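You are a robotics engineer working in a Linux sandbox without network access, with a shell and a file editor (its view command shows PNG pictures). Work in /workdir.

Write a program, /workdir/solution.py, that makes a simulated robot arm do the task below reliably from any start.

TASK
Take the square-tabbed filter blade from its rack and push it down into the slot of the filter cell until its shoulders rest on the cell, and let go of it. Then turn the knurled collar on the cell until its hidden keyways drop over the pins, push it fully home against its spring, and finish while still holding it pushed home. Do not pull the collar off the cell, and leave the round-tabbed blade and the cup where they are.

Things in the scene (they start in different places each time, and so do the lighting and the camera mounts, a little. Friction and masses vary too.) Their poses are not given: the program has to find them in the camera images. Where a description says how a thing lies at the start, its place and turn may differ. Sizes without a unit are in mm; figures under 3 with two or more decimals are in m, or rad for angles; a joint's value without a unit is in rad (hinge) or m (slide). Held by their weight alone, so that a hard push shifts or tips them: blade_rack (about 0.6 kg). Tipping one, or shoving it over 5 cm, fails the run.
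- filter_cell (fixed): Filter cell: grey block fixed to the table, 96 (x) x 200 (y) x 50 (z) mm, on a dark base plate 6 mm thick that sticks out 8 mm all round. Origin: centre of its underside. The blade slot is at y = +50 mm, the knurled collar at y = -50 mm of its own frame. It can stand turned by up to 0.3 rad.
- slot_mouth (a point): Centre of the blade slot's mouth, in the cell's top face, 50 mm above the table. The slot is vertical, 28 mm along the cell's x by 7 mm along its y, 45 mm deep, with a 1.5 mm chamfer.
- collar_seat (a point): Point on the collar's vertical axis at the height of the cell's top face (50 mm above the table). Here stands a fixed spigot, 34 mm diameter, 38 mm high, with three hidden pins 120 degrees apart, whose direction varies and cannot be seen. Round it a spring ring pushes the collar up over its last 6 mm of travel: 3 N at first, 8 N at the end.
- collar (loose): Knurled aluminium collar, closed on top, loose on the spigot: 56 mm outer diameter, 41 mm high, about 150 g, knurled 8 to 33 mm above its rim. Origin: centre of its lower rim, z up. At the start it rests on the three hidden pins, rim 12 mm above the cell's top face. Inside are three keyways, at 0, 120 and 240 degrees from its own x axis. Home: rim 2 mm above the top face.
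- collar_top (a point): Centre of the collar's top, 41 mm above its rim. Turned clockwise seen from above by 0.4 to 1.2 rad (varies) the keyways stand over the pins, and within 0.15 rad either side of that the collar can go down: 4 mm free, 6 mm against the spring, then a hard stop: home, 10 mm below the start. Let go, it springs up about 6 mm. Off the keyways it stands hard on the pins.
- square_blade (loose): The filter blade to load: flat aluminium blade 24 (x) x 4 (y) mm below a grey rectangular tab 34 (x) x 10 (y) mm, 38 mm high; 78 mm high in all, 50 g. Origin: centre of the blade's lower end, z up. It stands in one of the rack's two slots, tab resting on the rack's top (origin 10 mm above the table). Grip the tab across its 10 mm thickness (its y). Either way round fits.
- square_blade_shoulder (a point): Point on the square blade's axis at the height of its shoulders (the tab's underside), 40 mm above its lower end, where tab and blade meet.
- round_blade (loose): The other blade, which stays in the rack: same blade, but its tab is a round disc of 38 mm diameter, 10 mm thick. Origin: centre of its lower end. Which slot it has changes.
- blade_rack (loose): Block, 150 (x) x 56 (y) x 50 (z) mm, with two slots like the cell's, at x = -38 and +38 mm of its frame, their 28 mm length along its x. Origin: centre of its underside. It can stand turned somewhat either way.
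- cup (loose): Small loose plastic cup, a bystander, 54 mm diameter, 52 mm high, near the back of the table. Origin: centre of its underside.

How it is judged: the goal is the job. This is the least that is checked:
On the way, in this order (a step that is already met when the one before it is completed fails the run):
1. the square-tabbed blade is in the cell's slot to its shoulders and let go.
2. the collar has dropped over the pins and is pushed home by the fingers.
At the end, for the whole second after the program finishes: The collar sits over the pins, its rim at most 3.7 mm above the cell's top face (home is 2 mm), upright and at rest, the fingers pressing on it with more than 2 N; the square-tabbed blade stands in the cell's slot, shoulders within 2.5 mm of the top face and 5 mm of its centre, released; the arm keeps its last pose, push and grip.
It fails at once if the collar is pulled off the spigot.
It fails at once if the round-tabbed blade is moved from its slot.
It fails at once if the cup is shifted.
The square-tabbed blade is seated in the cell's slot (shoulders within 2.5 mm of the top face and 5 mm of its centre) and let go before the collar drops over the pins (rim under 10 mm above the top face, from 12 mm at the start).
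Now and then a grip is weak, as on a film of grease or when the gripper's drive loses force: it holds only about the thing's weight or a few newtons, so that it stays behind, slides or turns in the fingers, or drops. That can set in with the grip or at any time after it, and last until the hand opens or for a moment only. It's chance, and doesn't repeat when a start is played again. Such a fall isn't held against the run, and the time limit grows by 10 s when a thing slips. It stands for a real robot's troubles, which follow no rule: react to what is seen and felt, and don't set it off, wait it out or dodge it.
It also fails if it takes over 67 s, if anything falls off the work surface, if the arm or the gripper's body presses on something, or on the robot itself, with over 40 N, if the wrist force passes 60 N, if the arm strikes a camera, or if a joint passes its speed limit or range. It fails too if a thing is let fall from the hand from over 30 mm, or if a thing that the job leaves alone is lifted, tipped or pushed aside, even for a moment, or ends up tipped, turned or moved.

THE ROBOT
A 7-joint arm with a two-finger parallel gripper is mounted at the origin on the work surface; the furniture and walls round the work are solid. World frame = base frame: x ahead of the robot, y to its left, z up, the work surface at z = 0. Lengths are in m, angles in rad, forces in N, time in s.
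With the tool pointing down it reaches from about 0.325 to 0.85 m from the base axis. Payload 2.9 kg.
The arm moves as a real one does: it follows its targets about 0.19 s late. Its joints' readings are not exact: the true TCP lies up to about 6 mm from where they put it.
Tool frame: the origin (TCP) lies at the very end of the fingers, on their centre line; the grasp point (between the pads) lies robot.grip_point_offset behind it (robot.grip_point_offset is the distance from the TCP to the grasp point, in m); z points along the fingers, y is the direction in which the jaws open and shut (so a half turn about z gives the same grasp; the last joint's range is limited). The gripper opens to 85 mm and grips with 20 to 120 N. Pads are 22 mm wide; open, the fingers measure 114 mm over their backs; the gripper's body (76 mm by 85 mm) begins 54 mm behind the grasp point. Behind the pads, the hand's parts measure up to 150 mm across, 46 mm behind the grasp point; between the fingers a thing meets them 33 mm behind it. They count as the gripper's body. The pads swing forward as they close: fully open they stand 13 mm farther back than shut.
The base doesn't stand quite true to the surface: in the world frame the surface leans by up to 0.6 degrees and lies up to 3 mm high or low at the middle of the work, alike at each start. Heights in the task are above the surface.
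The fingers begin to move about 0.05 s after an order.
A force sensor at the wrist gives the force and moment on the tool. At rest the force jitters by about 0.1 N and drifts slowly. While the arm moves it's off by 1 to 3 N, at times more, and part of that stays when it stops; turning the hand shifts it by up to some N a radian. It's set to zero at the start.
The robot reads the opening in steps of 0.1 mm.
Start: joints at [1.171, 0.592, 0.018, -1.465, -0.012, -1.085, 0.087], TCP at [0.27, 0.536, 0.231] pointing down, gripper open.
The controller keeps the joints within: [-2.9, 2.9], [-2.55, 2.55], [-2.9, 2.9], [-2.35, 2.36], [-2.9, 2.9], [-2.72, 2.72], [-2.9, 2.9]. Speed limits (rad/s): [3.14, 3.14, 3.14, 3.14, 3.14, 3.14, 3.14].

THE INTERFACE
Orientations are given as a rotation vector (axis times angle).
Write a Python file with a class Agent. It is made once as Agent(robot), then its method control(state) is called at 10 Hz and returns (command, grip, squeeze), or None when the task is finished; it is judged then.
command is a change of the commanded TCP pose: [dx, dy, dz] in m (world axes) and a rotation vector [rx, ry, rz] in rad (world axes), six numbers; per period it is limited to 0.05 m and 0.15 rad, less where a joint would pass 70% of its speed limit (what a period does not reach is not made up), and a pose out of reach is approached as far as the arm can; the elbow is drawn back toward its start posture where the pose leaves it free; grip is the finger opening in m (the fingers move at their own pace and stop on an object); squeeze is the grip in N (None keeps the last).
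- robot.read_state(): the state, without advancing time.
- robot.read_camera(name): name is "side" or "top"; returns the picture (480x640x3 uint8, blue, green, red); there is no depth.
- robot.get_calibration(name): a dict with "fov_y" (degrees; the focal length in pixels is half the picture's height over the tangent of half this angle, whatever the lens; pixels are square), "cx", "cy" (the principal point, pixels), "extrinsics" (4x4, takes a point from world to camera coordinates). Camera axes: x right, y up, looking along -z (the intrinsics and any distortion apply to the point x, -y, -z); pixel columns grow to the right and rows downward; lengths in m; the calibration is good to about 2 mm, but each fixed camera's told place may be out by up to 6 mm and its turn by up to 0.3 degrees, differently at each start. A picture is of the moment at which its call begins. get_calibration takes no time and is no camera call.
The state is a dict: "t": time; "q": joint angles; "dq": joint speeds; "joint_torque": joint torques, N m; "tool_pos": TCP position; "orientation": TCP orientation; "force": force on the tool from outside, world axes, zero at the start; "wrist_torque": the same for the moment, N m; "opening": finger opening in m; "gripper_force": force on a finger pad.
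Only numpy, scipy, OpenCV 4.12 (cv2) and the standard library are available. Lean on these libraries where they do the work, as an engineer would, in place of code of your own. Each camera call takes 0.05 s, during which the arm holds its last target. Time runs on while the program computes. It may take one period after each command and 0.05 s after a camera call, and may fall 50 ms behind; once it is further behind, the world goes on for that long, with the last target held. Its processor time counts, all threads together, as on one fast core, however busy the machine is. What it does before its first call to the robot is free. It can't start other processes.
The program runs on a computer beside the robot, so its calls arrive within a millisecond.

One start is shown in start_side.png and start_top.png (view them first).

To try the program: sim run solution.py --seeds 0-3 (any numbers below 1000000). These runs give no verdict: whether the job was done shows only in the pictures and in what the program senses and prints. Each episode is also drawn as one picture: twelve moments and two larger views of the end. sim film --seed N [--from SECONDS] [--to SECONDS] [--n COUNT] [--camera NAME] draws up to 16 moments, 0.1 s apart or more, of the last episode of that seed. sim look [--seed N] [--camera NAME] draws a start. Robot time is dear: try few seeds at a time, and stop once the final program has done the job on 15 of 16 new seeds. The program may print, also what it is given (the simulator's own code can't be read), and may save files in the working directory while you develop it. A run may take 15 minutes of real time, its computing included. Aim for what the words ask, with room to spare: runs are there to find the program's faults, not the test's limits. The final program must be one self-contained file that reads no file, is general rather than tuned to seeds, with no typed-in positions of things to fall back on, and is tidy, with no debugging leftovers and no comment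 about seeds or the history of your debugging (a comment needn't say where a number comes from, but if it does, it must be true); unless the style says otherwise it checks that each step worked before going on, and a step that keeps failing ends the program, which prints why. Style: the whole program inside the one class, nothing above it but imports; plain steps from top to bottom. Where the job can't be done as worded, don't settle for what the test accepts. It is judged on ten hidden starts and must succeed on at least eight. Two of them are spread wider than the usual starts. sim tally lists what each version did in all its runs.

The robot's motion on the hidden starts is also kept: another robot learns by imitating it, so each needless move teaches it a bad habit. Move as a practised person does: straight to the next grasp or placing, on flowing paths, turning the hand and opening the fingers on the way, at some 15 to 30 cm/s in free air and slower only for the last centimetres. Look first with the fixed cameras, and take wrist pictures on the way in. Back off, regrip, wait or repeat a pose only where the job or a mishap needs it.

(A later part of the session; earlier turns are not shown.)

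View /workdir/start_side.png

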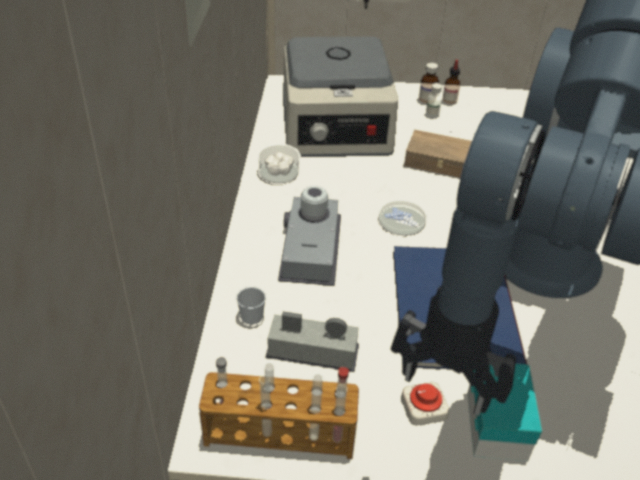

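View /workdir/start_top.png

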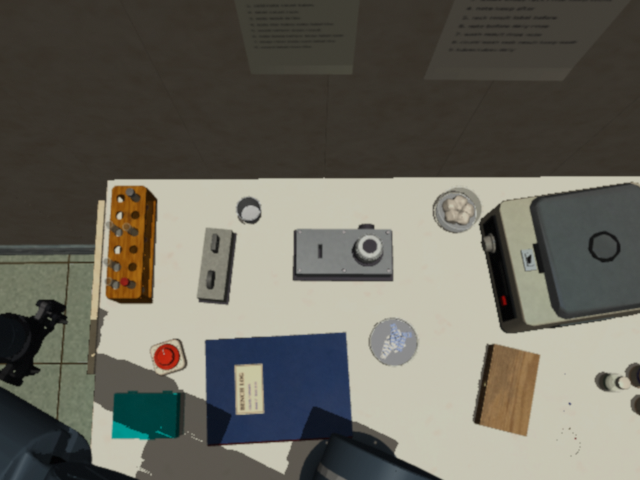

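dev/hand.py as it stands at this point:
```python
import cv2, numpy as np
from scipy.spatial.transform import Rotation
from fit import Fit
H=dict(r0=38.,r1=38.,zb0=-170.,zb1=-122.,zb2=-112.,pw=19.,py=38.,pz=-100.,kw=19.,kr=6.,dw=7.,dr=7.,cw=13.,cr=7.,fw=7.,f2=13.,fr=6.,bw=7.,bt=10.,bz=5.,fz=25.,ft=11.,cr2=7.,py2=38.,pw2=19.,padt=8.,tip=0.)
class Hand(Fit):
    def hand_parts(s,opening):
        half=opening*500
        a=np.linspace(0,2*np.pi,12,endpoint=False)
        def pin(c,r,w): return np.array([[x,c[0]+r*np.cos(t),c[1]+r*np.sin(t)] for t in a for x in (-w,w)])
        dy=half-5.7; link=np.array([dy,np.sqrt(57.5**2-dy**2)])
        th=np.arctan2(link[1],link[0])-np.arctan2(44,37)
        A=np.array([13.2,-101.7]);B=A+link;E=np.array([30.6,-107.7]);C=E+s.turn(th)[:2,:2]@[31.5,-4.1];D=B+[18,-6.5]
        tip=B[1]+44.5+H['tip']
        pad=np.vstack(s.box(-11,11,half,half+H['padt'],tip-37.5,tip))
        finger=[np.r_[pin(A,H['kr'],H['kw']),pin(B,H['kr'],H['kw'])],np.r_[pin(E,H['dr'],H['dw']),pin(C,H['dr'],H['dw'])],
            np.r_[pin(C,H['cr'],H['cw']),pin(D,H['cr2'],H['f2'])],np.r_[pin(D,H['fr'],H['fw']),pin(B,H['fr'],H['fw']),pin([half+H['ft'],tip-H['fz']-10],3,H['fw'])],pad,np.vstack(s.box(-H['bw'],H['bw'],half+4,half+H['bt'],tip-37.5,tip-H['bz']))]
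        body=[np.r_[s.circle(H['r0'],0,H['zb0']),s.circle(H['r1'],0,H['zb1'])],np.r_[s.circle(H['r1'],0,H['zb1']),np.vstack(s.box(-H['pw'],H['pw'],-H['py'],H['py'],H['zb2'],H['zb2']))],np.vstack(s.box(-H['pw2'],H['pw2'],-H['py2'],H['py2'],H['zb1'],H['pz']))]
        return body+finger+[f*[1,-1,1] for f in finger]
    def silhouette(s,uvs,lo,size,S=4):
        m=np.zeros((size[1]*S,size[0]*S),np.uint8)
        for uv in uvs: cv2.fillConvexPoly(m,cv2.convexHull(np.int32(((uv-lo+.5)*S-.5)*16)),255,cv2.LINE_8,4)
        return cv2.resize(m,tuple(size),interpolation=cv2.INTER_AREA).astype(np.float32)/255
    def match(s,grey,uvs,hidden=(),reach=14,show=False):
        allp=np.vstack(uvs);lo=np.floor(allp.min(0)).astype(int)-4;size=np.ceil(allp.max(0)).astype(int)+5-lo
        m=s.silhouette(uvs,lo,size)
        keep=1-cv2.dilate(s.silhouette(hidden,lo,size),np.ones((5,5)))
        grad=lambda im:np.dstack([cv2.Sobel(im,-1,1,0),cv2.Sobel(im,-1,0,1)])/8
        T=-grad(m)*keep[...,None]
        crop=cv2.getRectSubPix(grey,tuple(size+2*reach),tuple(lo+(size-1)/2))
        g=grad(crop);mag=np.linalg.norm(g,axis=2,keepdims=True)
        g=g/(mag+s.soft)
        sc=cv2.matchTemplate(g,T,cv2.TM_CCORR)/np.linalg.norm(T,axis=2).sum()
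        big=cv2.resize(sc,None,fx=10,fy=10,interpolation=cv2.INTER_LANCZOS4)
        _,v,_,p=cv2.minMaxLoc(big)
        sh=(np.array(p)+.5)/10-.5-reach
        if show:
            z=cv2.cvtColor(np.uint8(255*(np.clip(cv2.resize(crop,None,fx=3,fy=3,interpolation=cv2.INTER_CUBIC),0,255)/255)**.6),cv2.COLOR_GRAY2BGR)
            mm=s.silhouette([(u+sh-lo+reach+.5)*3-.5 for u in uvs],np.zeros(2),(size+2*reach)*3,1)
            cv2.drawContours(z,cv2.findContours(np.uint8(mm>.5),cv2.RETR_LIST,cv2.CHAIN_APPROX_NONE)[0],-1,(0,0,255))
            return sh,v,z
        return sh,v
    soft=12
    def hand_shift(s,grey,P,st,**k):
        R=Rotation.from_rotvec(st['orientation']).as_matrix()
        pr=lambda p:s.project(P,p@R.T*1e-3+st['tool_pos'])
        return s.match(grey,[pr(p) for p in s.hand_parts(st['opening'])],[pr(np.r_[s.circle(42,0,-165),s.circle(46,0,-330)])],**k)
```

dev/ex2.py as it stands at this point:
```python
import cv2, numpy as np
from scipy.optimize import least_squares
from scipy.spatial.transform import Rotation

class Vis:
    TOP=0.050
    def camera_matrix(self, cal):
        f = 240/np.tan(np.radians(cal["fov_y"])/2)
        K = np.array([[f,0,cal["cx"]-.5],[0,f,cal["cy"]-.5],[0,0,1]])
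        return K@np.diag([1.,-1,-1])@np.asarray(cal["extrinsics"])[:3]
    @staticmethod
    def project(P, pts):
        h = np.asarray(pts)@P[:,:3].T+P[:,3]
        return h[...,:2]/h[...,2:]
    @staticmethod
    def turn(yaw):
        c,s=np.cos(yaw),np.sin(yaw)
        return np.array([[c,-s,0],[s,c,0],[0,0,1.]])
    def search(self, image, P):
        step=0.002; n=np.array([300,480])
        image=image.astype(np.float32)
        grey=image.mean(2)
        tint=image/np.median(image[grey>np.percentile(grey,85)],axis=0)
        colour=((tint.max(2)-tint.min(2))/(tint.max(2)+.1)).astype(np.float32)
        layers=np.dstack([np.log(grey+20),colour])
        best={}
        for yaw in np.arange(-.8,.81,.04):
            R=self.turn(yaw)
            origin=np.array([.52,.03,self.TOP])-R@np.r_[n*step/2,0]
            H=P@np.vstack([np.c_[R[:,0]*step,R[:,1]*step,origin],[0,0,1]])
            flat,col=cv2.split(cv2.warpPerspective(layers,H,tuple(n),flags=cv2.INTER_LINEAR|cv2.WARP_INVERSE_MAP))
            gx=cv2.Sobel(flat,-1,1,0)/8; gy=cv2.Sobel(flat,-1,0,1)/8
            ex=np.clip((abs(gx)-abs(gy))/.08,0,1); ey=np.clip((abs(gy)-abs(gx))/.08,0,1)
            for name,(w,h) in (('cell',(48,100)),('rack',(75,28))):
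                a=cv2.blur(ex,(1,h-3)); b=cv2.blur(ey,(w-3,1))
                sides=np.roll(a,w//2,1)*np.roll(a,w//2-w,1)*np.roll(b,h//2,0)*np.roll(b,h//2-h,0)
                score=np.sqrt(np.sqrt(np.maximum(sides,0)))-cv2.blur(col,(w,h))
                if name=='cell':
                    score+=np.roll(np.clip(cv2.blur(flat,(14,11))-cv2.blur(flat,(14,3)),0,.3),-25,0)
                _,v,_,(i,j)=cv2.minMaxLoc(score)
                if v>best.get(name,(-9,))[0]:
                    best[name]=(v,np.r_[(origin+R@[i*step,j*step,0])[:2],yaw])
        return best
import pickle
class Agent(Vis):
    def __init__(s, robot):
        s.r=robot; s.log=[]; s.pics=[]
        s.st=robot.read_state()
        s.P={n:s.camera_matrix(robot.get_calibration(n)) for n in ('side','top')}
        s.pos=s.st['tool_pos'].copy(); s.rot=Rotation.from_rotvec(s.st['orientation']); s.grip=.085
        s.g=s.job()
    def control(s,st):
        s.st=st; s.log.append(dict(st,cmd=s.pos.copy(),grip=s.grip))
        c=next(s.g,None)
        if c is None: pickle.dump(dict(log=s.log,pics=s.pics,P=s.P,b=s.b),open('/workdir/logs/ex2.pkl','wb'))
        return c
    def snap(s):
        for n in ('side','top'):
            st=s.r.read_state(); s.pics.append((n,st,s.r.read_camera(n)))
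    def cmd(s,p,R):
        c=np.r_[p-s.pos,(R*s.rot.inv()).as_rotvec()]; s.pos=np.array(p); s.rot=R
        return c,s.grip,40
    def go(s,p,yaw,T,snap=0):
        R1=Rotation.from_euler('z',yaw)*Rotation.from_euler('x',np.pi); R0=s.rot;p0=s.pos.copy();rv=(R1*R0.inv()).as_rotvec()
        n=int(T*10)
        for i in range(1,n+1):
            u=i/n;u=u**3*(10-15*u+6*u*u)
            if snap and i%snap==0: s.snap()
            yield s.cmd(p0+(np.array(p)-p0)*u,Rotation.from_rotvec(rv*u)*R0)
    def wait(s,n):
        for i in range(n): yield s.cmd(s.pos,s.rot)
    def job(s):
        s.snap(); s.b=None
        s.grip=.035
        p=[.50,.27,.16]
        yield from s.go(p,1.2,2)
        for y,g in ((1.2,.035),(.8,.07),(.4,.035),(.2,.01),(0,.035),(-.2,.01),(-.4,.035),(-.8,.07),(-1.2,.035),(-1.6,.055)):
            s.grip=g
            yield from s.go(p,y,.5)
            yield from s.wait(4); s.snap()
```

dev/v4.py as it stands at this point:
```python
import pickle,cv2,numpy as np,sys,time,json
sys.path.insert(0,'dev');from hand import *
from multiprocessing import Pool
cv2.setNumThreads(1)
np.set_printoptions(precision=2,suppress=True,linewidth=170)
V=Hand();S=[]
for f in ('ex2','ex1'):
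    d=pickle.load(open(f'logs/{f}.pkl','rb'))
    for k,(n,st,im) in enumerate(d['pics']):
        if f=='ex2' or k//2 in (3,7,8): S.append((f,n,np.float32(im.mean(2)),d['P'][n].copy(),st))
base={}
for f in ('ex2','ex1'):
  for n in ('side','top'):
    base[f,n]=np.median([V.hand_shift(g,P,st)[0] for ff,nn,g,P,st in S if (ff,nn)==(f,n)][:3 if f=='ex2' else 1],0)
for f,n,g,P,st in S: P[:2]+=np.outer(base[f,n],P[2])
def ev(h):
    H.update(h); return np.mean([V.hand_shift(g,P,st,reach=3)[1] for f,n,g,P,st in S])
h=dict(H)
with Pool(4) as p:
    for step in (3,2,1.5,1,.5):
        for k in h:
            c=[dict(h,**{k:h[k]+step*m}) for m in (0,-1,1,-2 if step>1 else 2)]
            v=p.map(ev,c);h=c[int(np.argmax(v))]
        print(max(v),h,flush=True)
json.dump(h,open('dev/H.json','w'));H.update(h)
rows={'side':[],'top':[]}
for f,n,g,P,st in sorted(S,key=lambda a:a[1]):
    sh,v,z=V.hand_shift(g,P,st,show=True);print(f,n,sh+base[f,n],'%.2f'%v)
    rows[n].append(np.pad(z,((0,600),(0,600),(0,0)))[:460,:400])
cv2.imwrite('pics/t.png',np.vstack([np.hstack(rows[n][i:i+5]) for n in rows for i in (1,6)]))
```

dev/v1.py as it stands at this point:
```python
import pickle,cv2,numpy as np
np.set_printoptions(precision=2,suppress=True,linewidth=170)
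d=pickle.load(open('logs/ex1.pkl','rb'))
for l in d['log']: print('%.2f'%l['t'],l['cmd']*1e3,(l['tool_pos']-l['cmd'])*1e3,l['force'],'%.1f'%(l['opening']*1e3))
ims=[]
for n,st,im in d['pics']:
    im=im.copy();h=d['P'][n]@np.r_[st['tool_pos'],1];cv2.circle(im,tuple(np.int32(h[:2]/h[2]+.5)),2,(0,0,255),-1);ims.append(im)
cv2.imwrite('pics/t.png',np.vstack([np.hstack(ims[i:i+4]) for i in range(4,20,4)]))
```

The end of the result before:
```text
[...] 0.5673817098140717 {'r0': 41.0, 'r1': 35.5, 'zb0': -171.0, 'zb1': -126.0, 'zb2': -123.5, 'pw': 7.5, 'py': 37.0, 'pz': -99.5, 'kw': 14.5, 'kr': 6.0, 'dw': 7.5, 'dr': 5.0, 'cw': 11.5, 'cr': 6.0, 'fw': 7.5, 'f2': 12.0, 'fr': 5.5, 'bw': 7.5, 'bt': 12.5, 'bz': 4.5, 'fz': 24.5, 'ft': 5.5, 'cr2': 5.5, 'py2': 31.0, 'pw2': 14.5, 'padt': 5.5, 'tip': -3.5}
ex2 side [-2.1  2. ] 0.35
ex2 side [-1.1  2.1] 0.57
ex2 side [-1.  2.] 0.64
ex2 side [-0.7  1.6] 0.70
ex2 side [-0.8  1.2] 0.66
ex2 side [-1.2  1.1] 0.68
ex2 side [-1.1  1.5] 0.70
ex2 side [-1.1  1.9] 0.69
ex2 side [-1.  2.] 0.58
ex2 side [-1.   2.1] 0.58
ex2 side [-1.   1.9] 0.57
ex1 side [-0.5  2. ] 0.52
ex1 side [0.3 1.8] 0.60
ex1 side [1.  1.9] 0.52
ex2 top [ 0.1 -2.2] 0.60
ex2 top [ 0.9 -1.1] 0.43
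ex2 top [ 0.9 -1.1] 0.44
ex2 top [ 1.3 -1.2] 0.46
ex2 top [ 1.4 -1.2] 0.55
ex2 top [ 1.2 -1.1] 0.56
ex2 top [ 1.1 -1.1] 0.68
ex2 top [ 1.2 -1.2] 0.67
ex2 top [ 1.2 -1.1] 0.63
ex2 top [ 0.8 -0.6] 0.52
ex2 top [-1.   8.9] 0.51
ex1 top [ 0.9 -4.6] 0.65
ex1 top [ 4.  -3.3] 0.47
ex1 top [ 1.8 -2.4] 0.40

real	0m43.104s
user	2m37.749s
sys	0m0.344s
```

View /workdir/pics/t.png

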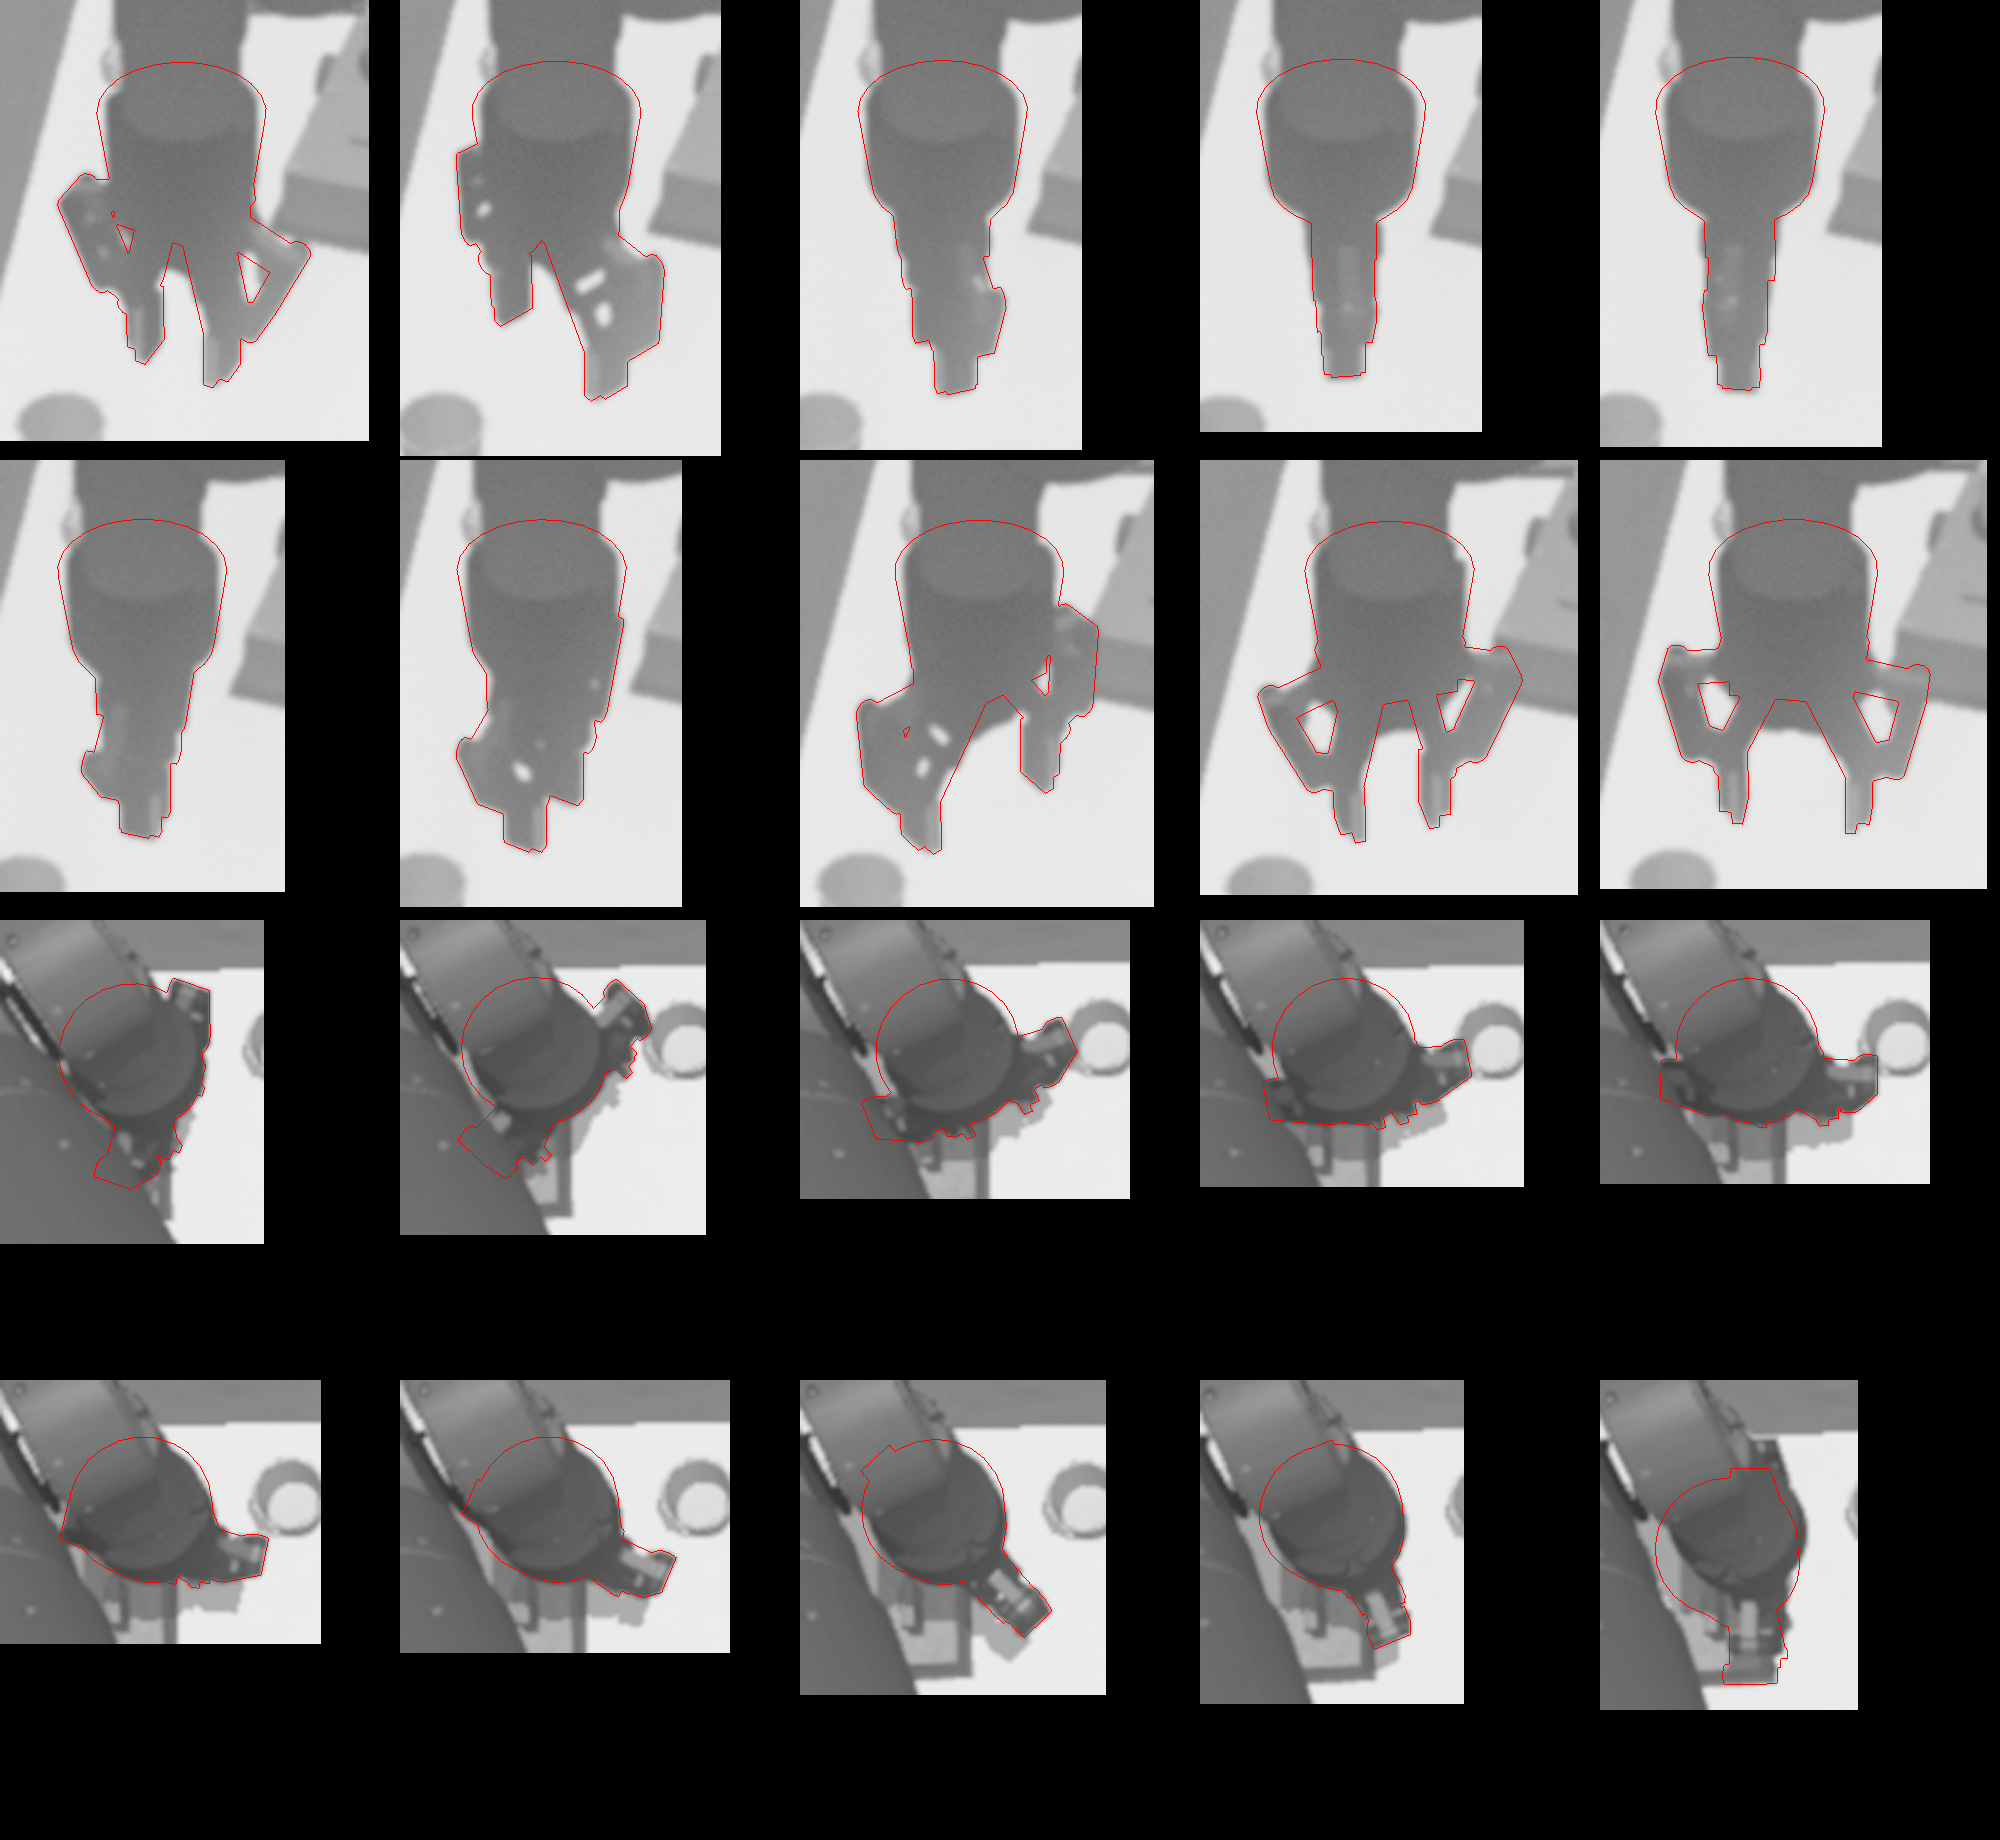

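```bash
cd /workdir; python3 - <<'E'
s=open('dev/hand.py').read()
a=s.index("H=dict(");b=s.index("class Hand")
s=s[:a]+"H=dict(r0=37.5,r1=37.,zb0=-170.,zb1=-126.,bx=29.,by=20.,bz1=-92.,py=36.,pw=16.,pz=-104.,kw=17.,kr=5.,dw=7.,dr=5.5,cw=12.,cr=6.,fw=7.,fr=5.5,ft=7.,fz=34.,padt=7.5)\n"+s[b:]
a=s.index("        tip=B[1]");b=s.index("        return body+finger")
s=s[:a]+'''        tip=B[1]+44.5
        pad=np.vstack(s.box(-11,11,half,half+H['padt'],tip-37.5,tip))
        finger=[np.r_[pin(A,H['kr'],H['kw']),pin(B,H['kr'],H['kw'])],np.r_[pin(E,H['dr'],H['dw']),pin(C,H['dr'],H['dw'])],
            np.r_[pin(C,H['cr'],H['cw']),pin(D,H['cr'],H['cw'])],np.r_[pin(D,H['fr'],H['fw']),pin(B,H['fr'],H['fw']),pin([half+H['ft'],tip-H['fz']],3,H['fw'])],pad]
        bx=lambda x,y,z0,z1:np.vstack(s.box(-x,x,-y,y,z0,z1))
        body=[np.r_[s.circle(H['r0'],0,H['zb0']),s.circle(H['r1'],0,H['zb1']),bx(H['bx'],H['by'],H['bz1'],H['bz1'])],bx(H['pw'],H['py'],H['zb1'],H['pz'])]
'''+s[b:]
open('dev/hand.py','w').write(s)
E
cat > dev/v5.py <<'E'
import pickle,cv2,numpy as np,sys,time,json
sys.path.insert(0,'dev');from hand import *
cv2.setNumThreads(1)
np.set_printoptions(precision=2,suppress=True,linewidth=170)
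V=Hand();d=pickle.load(open('logs/ex2.pkl','rb'));P=d['P']['side'];S=[]
for n,st,im in d['pics'][2:]:
    if n!='side':continue
    g=np.float32(im.mean(2));lo=np.int32(V.project(P,st['tool_pos']))-[55,88];size=np.array([110,115])
    c=g[lo[1]:lo[1]+115,lo[0]:lo[0]+110];bg=np.percentile(c,80);al=np.clip((bg-c)/(bg-np.percentile(c,18)-5),0,1)
    S.append((st,lo,size,al))
K=list(H);x0=np.r_[list(H.values()),-1,1,1.]
def res(x,img=False):
    H.update(zip(K,x));o=[]
    for st,lo,size,al in S:
        R=Rotation.from_rotvec(st['orientation']).as_matrix()
        m=V.silhouette([V.project(P,p@R.T*1e-3+st['tool_pos'])+x[-3:-1] for p in V.hand_parts(st['opening'])],lo,size,8)
        o.append(cv2.GaussianBlur(m,(0,0),x[-1])-al)
    return o if img else np.r_[np.ravel(o),(x-x0)[:-3]*.05].astype(float)
st_=np.r_[[.7]*len(K),.25,.25,.1]
jac=lambda x:np.stack([(res(x+e)-res(x-e))/(2*e.sum()) for e in np.diag(st_)],1)
r=least_squares(res,x0,jac,loss='soft_l1',f_scale=.15,max_nfev=15)
print({k:round(v,1) for k,v in zip(K,r.x)},r.x[-3:]);o=res(r.x,True)
json.dump(dict(zip(K,r.x)),open('dev/H.json','w'))
cv2.imwrite('pics/t.png',cv2.resize(np.uint8(np.clip(128+200*np.vstack([np.hstack(o[:5]),np.hstack(o[5:])]),0,255)),None,fx=3,fy=3))
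for f in ('ex2','ex1'):
  d=pickle.load(open(f'logs/{f}.pkl','rb'))
  for c in ('side','top'):
    print(f,c);print(np.array([np.r_[V.hand_shift(np.float32(im.mean(2)),d['P'][n],st)] for n,st,im in d['pics'] if n==c]).T)
E
time OMP_NUM_THREADS=1 python3 dev/v5.py
```

View /workdir/pics/t.png

```text
Traceback (most recent call last):
  File "/workdir/dev/v5.py", line 21, in <module>
    r=least_squares(res,x0,jac,loss='soft_l1',f_scale=.15,max_nfev=15)
      ^^^^^^^^^^^^^
NameError: name 'least_squares' is not defined

real	0m0.655s
user	0m0.563s
sys	0m0.083s
```

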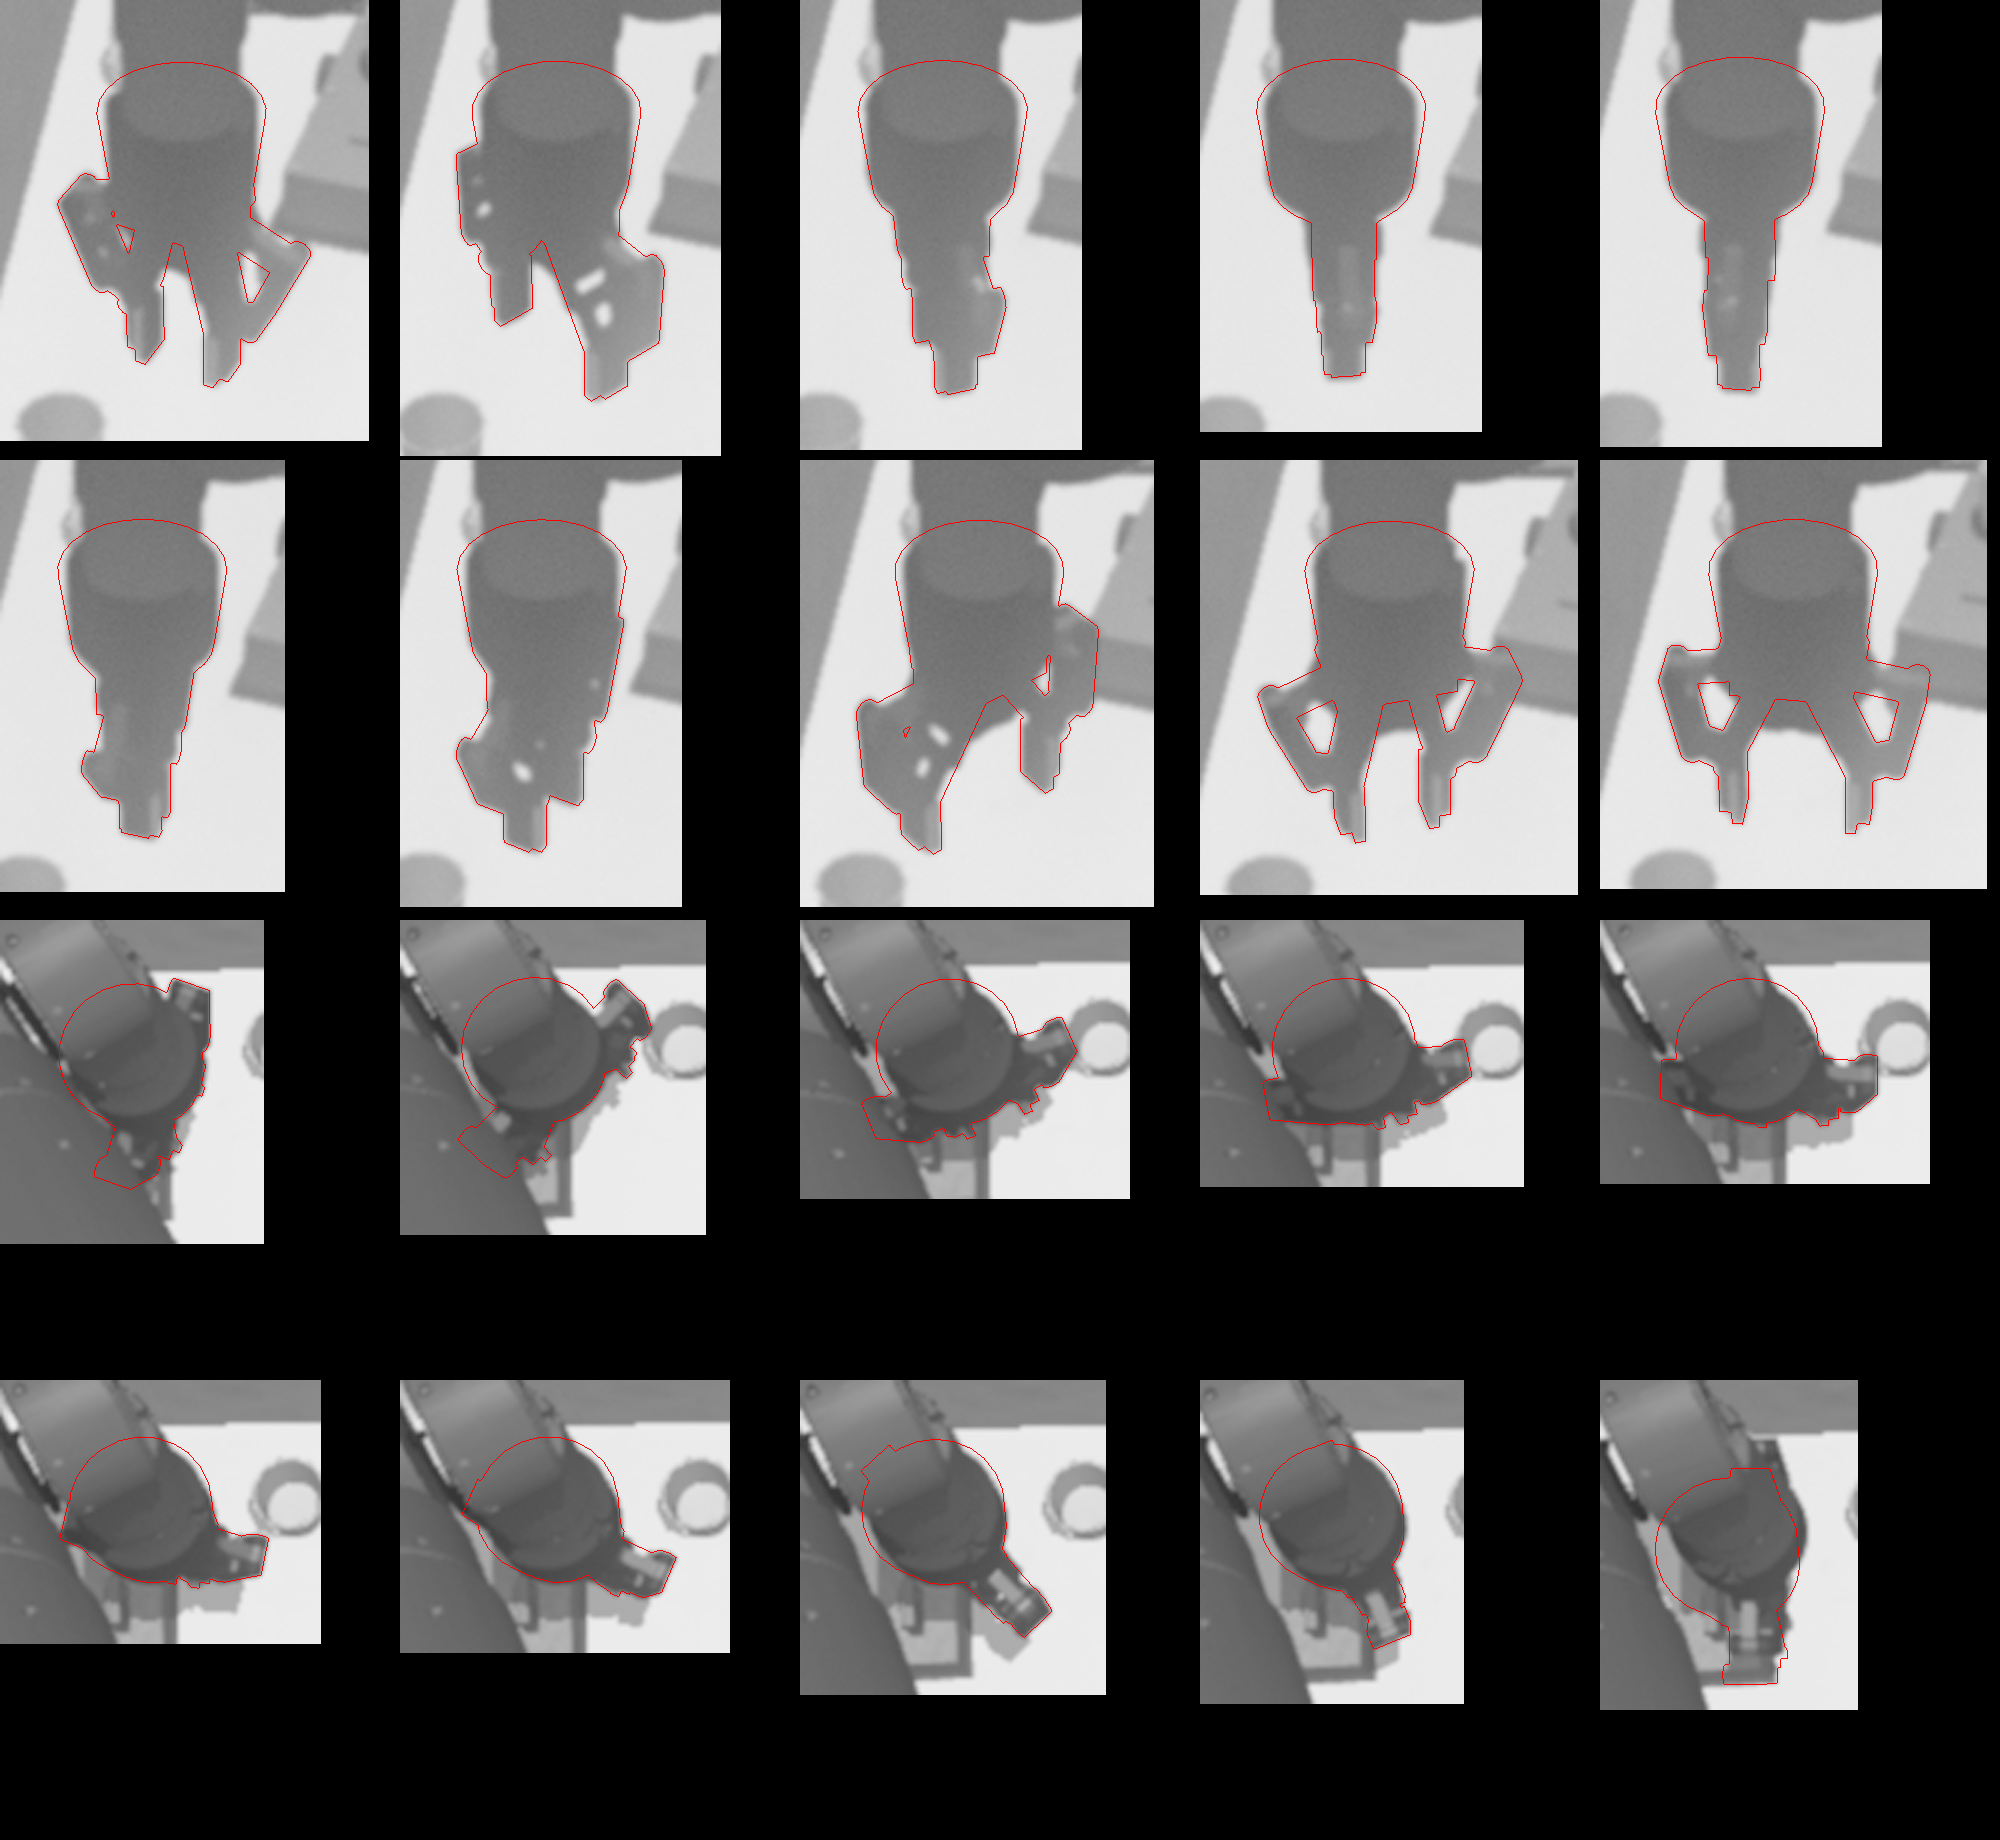

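```bash
cd /workdir; sed -i '2a from scipy.optimize import least_squares' dev/v5.py; time OMP_NUM_THREADS=1 python3 dev/v5.py
```

View /workdir/pics/t.png

```text
{'r0': np.float64(37.5), 'r1': np.float64(37.5), 'zb0': np.float64(-171.8), 'zb1': np.float64(-133.1), 'bx': np.float64(5.6), 'by': np.float64(15.4), 'bz1': np.float64(-68.6), 'py': np.float64(36.0), 'pw': np.float64(11.1), 'pz': np.float64(-92.4), 'kw': np.float64(14.1), 'kr': np.float64(5.3), 'dw': np.float64(4.0), 'dr': np.float64(5.3), 'cw': np.float64(12.0), 'cr': np.float64(5.9), 'fw': np.float64(5.4), 'fr': np.float64(3.2), 'ft': np.float64(8.0), 'fz': np.float64(29.2), 'padt': np.float64(6.0)} [-1.01  1.25  1.32]
ex2 side
[[-2.05 -1.15 -0.95 -0.65 -0.75 -1.25 -1.15 -1.15 -0.95 -1.05 -0.85]
 [ 1.85  1.75  1.35  1.15  0.75  0.85  1.05  1.15  1.25  1.25  1.15]
 [ 0.31  0.6   0.68  0.68  0.64  0.65  0.7   0.71  0.61  0.58  0.57]]
ex2 top
[[ 0.15  0.75  0.95  1.25  1.75  1.55  1.25  1.05  1.05  0.75 -1.75]
 [-2.15 -0.95 -0.95 -1.15 -1.35 -1.15 -0.95 -0.95 -1.25 -0.55  8.45]
 [ 0.52  0.35  0.38  0.44  0.52  0.5   0.62  0.65  0.62  0.48  0.44]]
ex1 side
[[-1.45 -1.15 -1.25 -0.55  0.35 -0.25  0.25  0.25  1.05  1.05]
 [ 2.05  1.85  1.65  1.85  1.25  0.15  1.25  1.35  1.55  1.85]
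 [ 0.33  0.35  0.36  0.5   0.64  0.49  0.63  0.63  0.52  0.51]]
ex1 top
[[ 0.55  0.35  0.65  0.95  1.55  1.25  1.25  3.05  1.85  1.85]
 [-5.15 -5.05 -5.05 -4.65 -3.95 -3.65 -3.55 -3.15 -2.35 -2.35]
 [ 0.57  0.6   0.61  0.6   0.6   0.48  0.41  0.39  0.4   0.4 ]]

real	0m11.641s
user	0m10.172s
sys	0m1.451s
```

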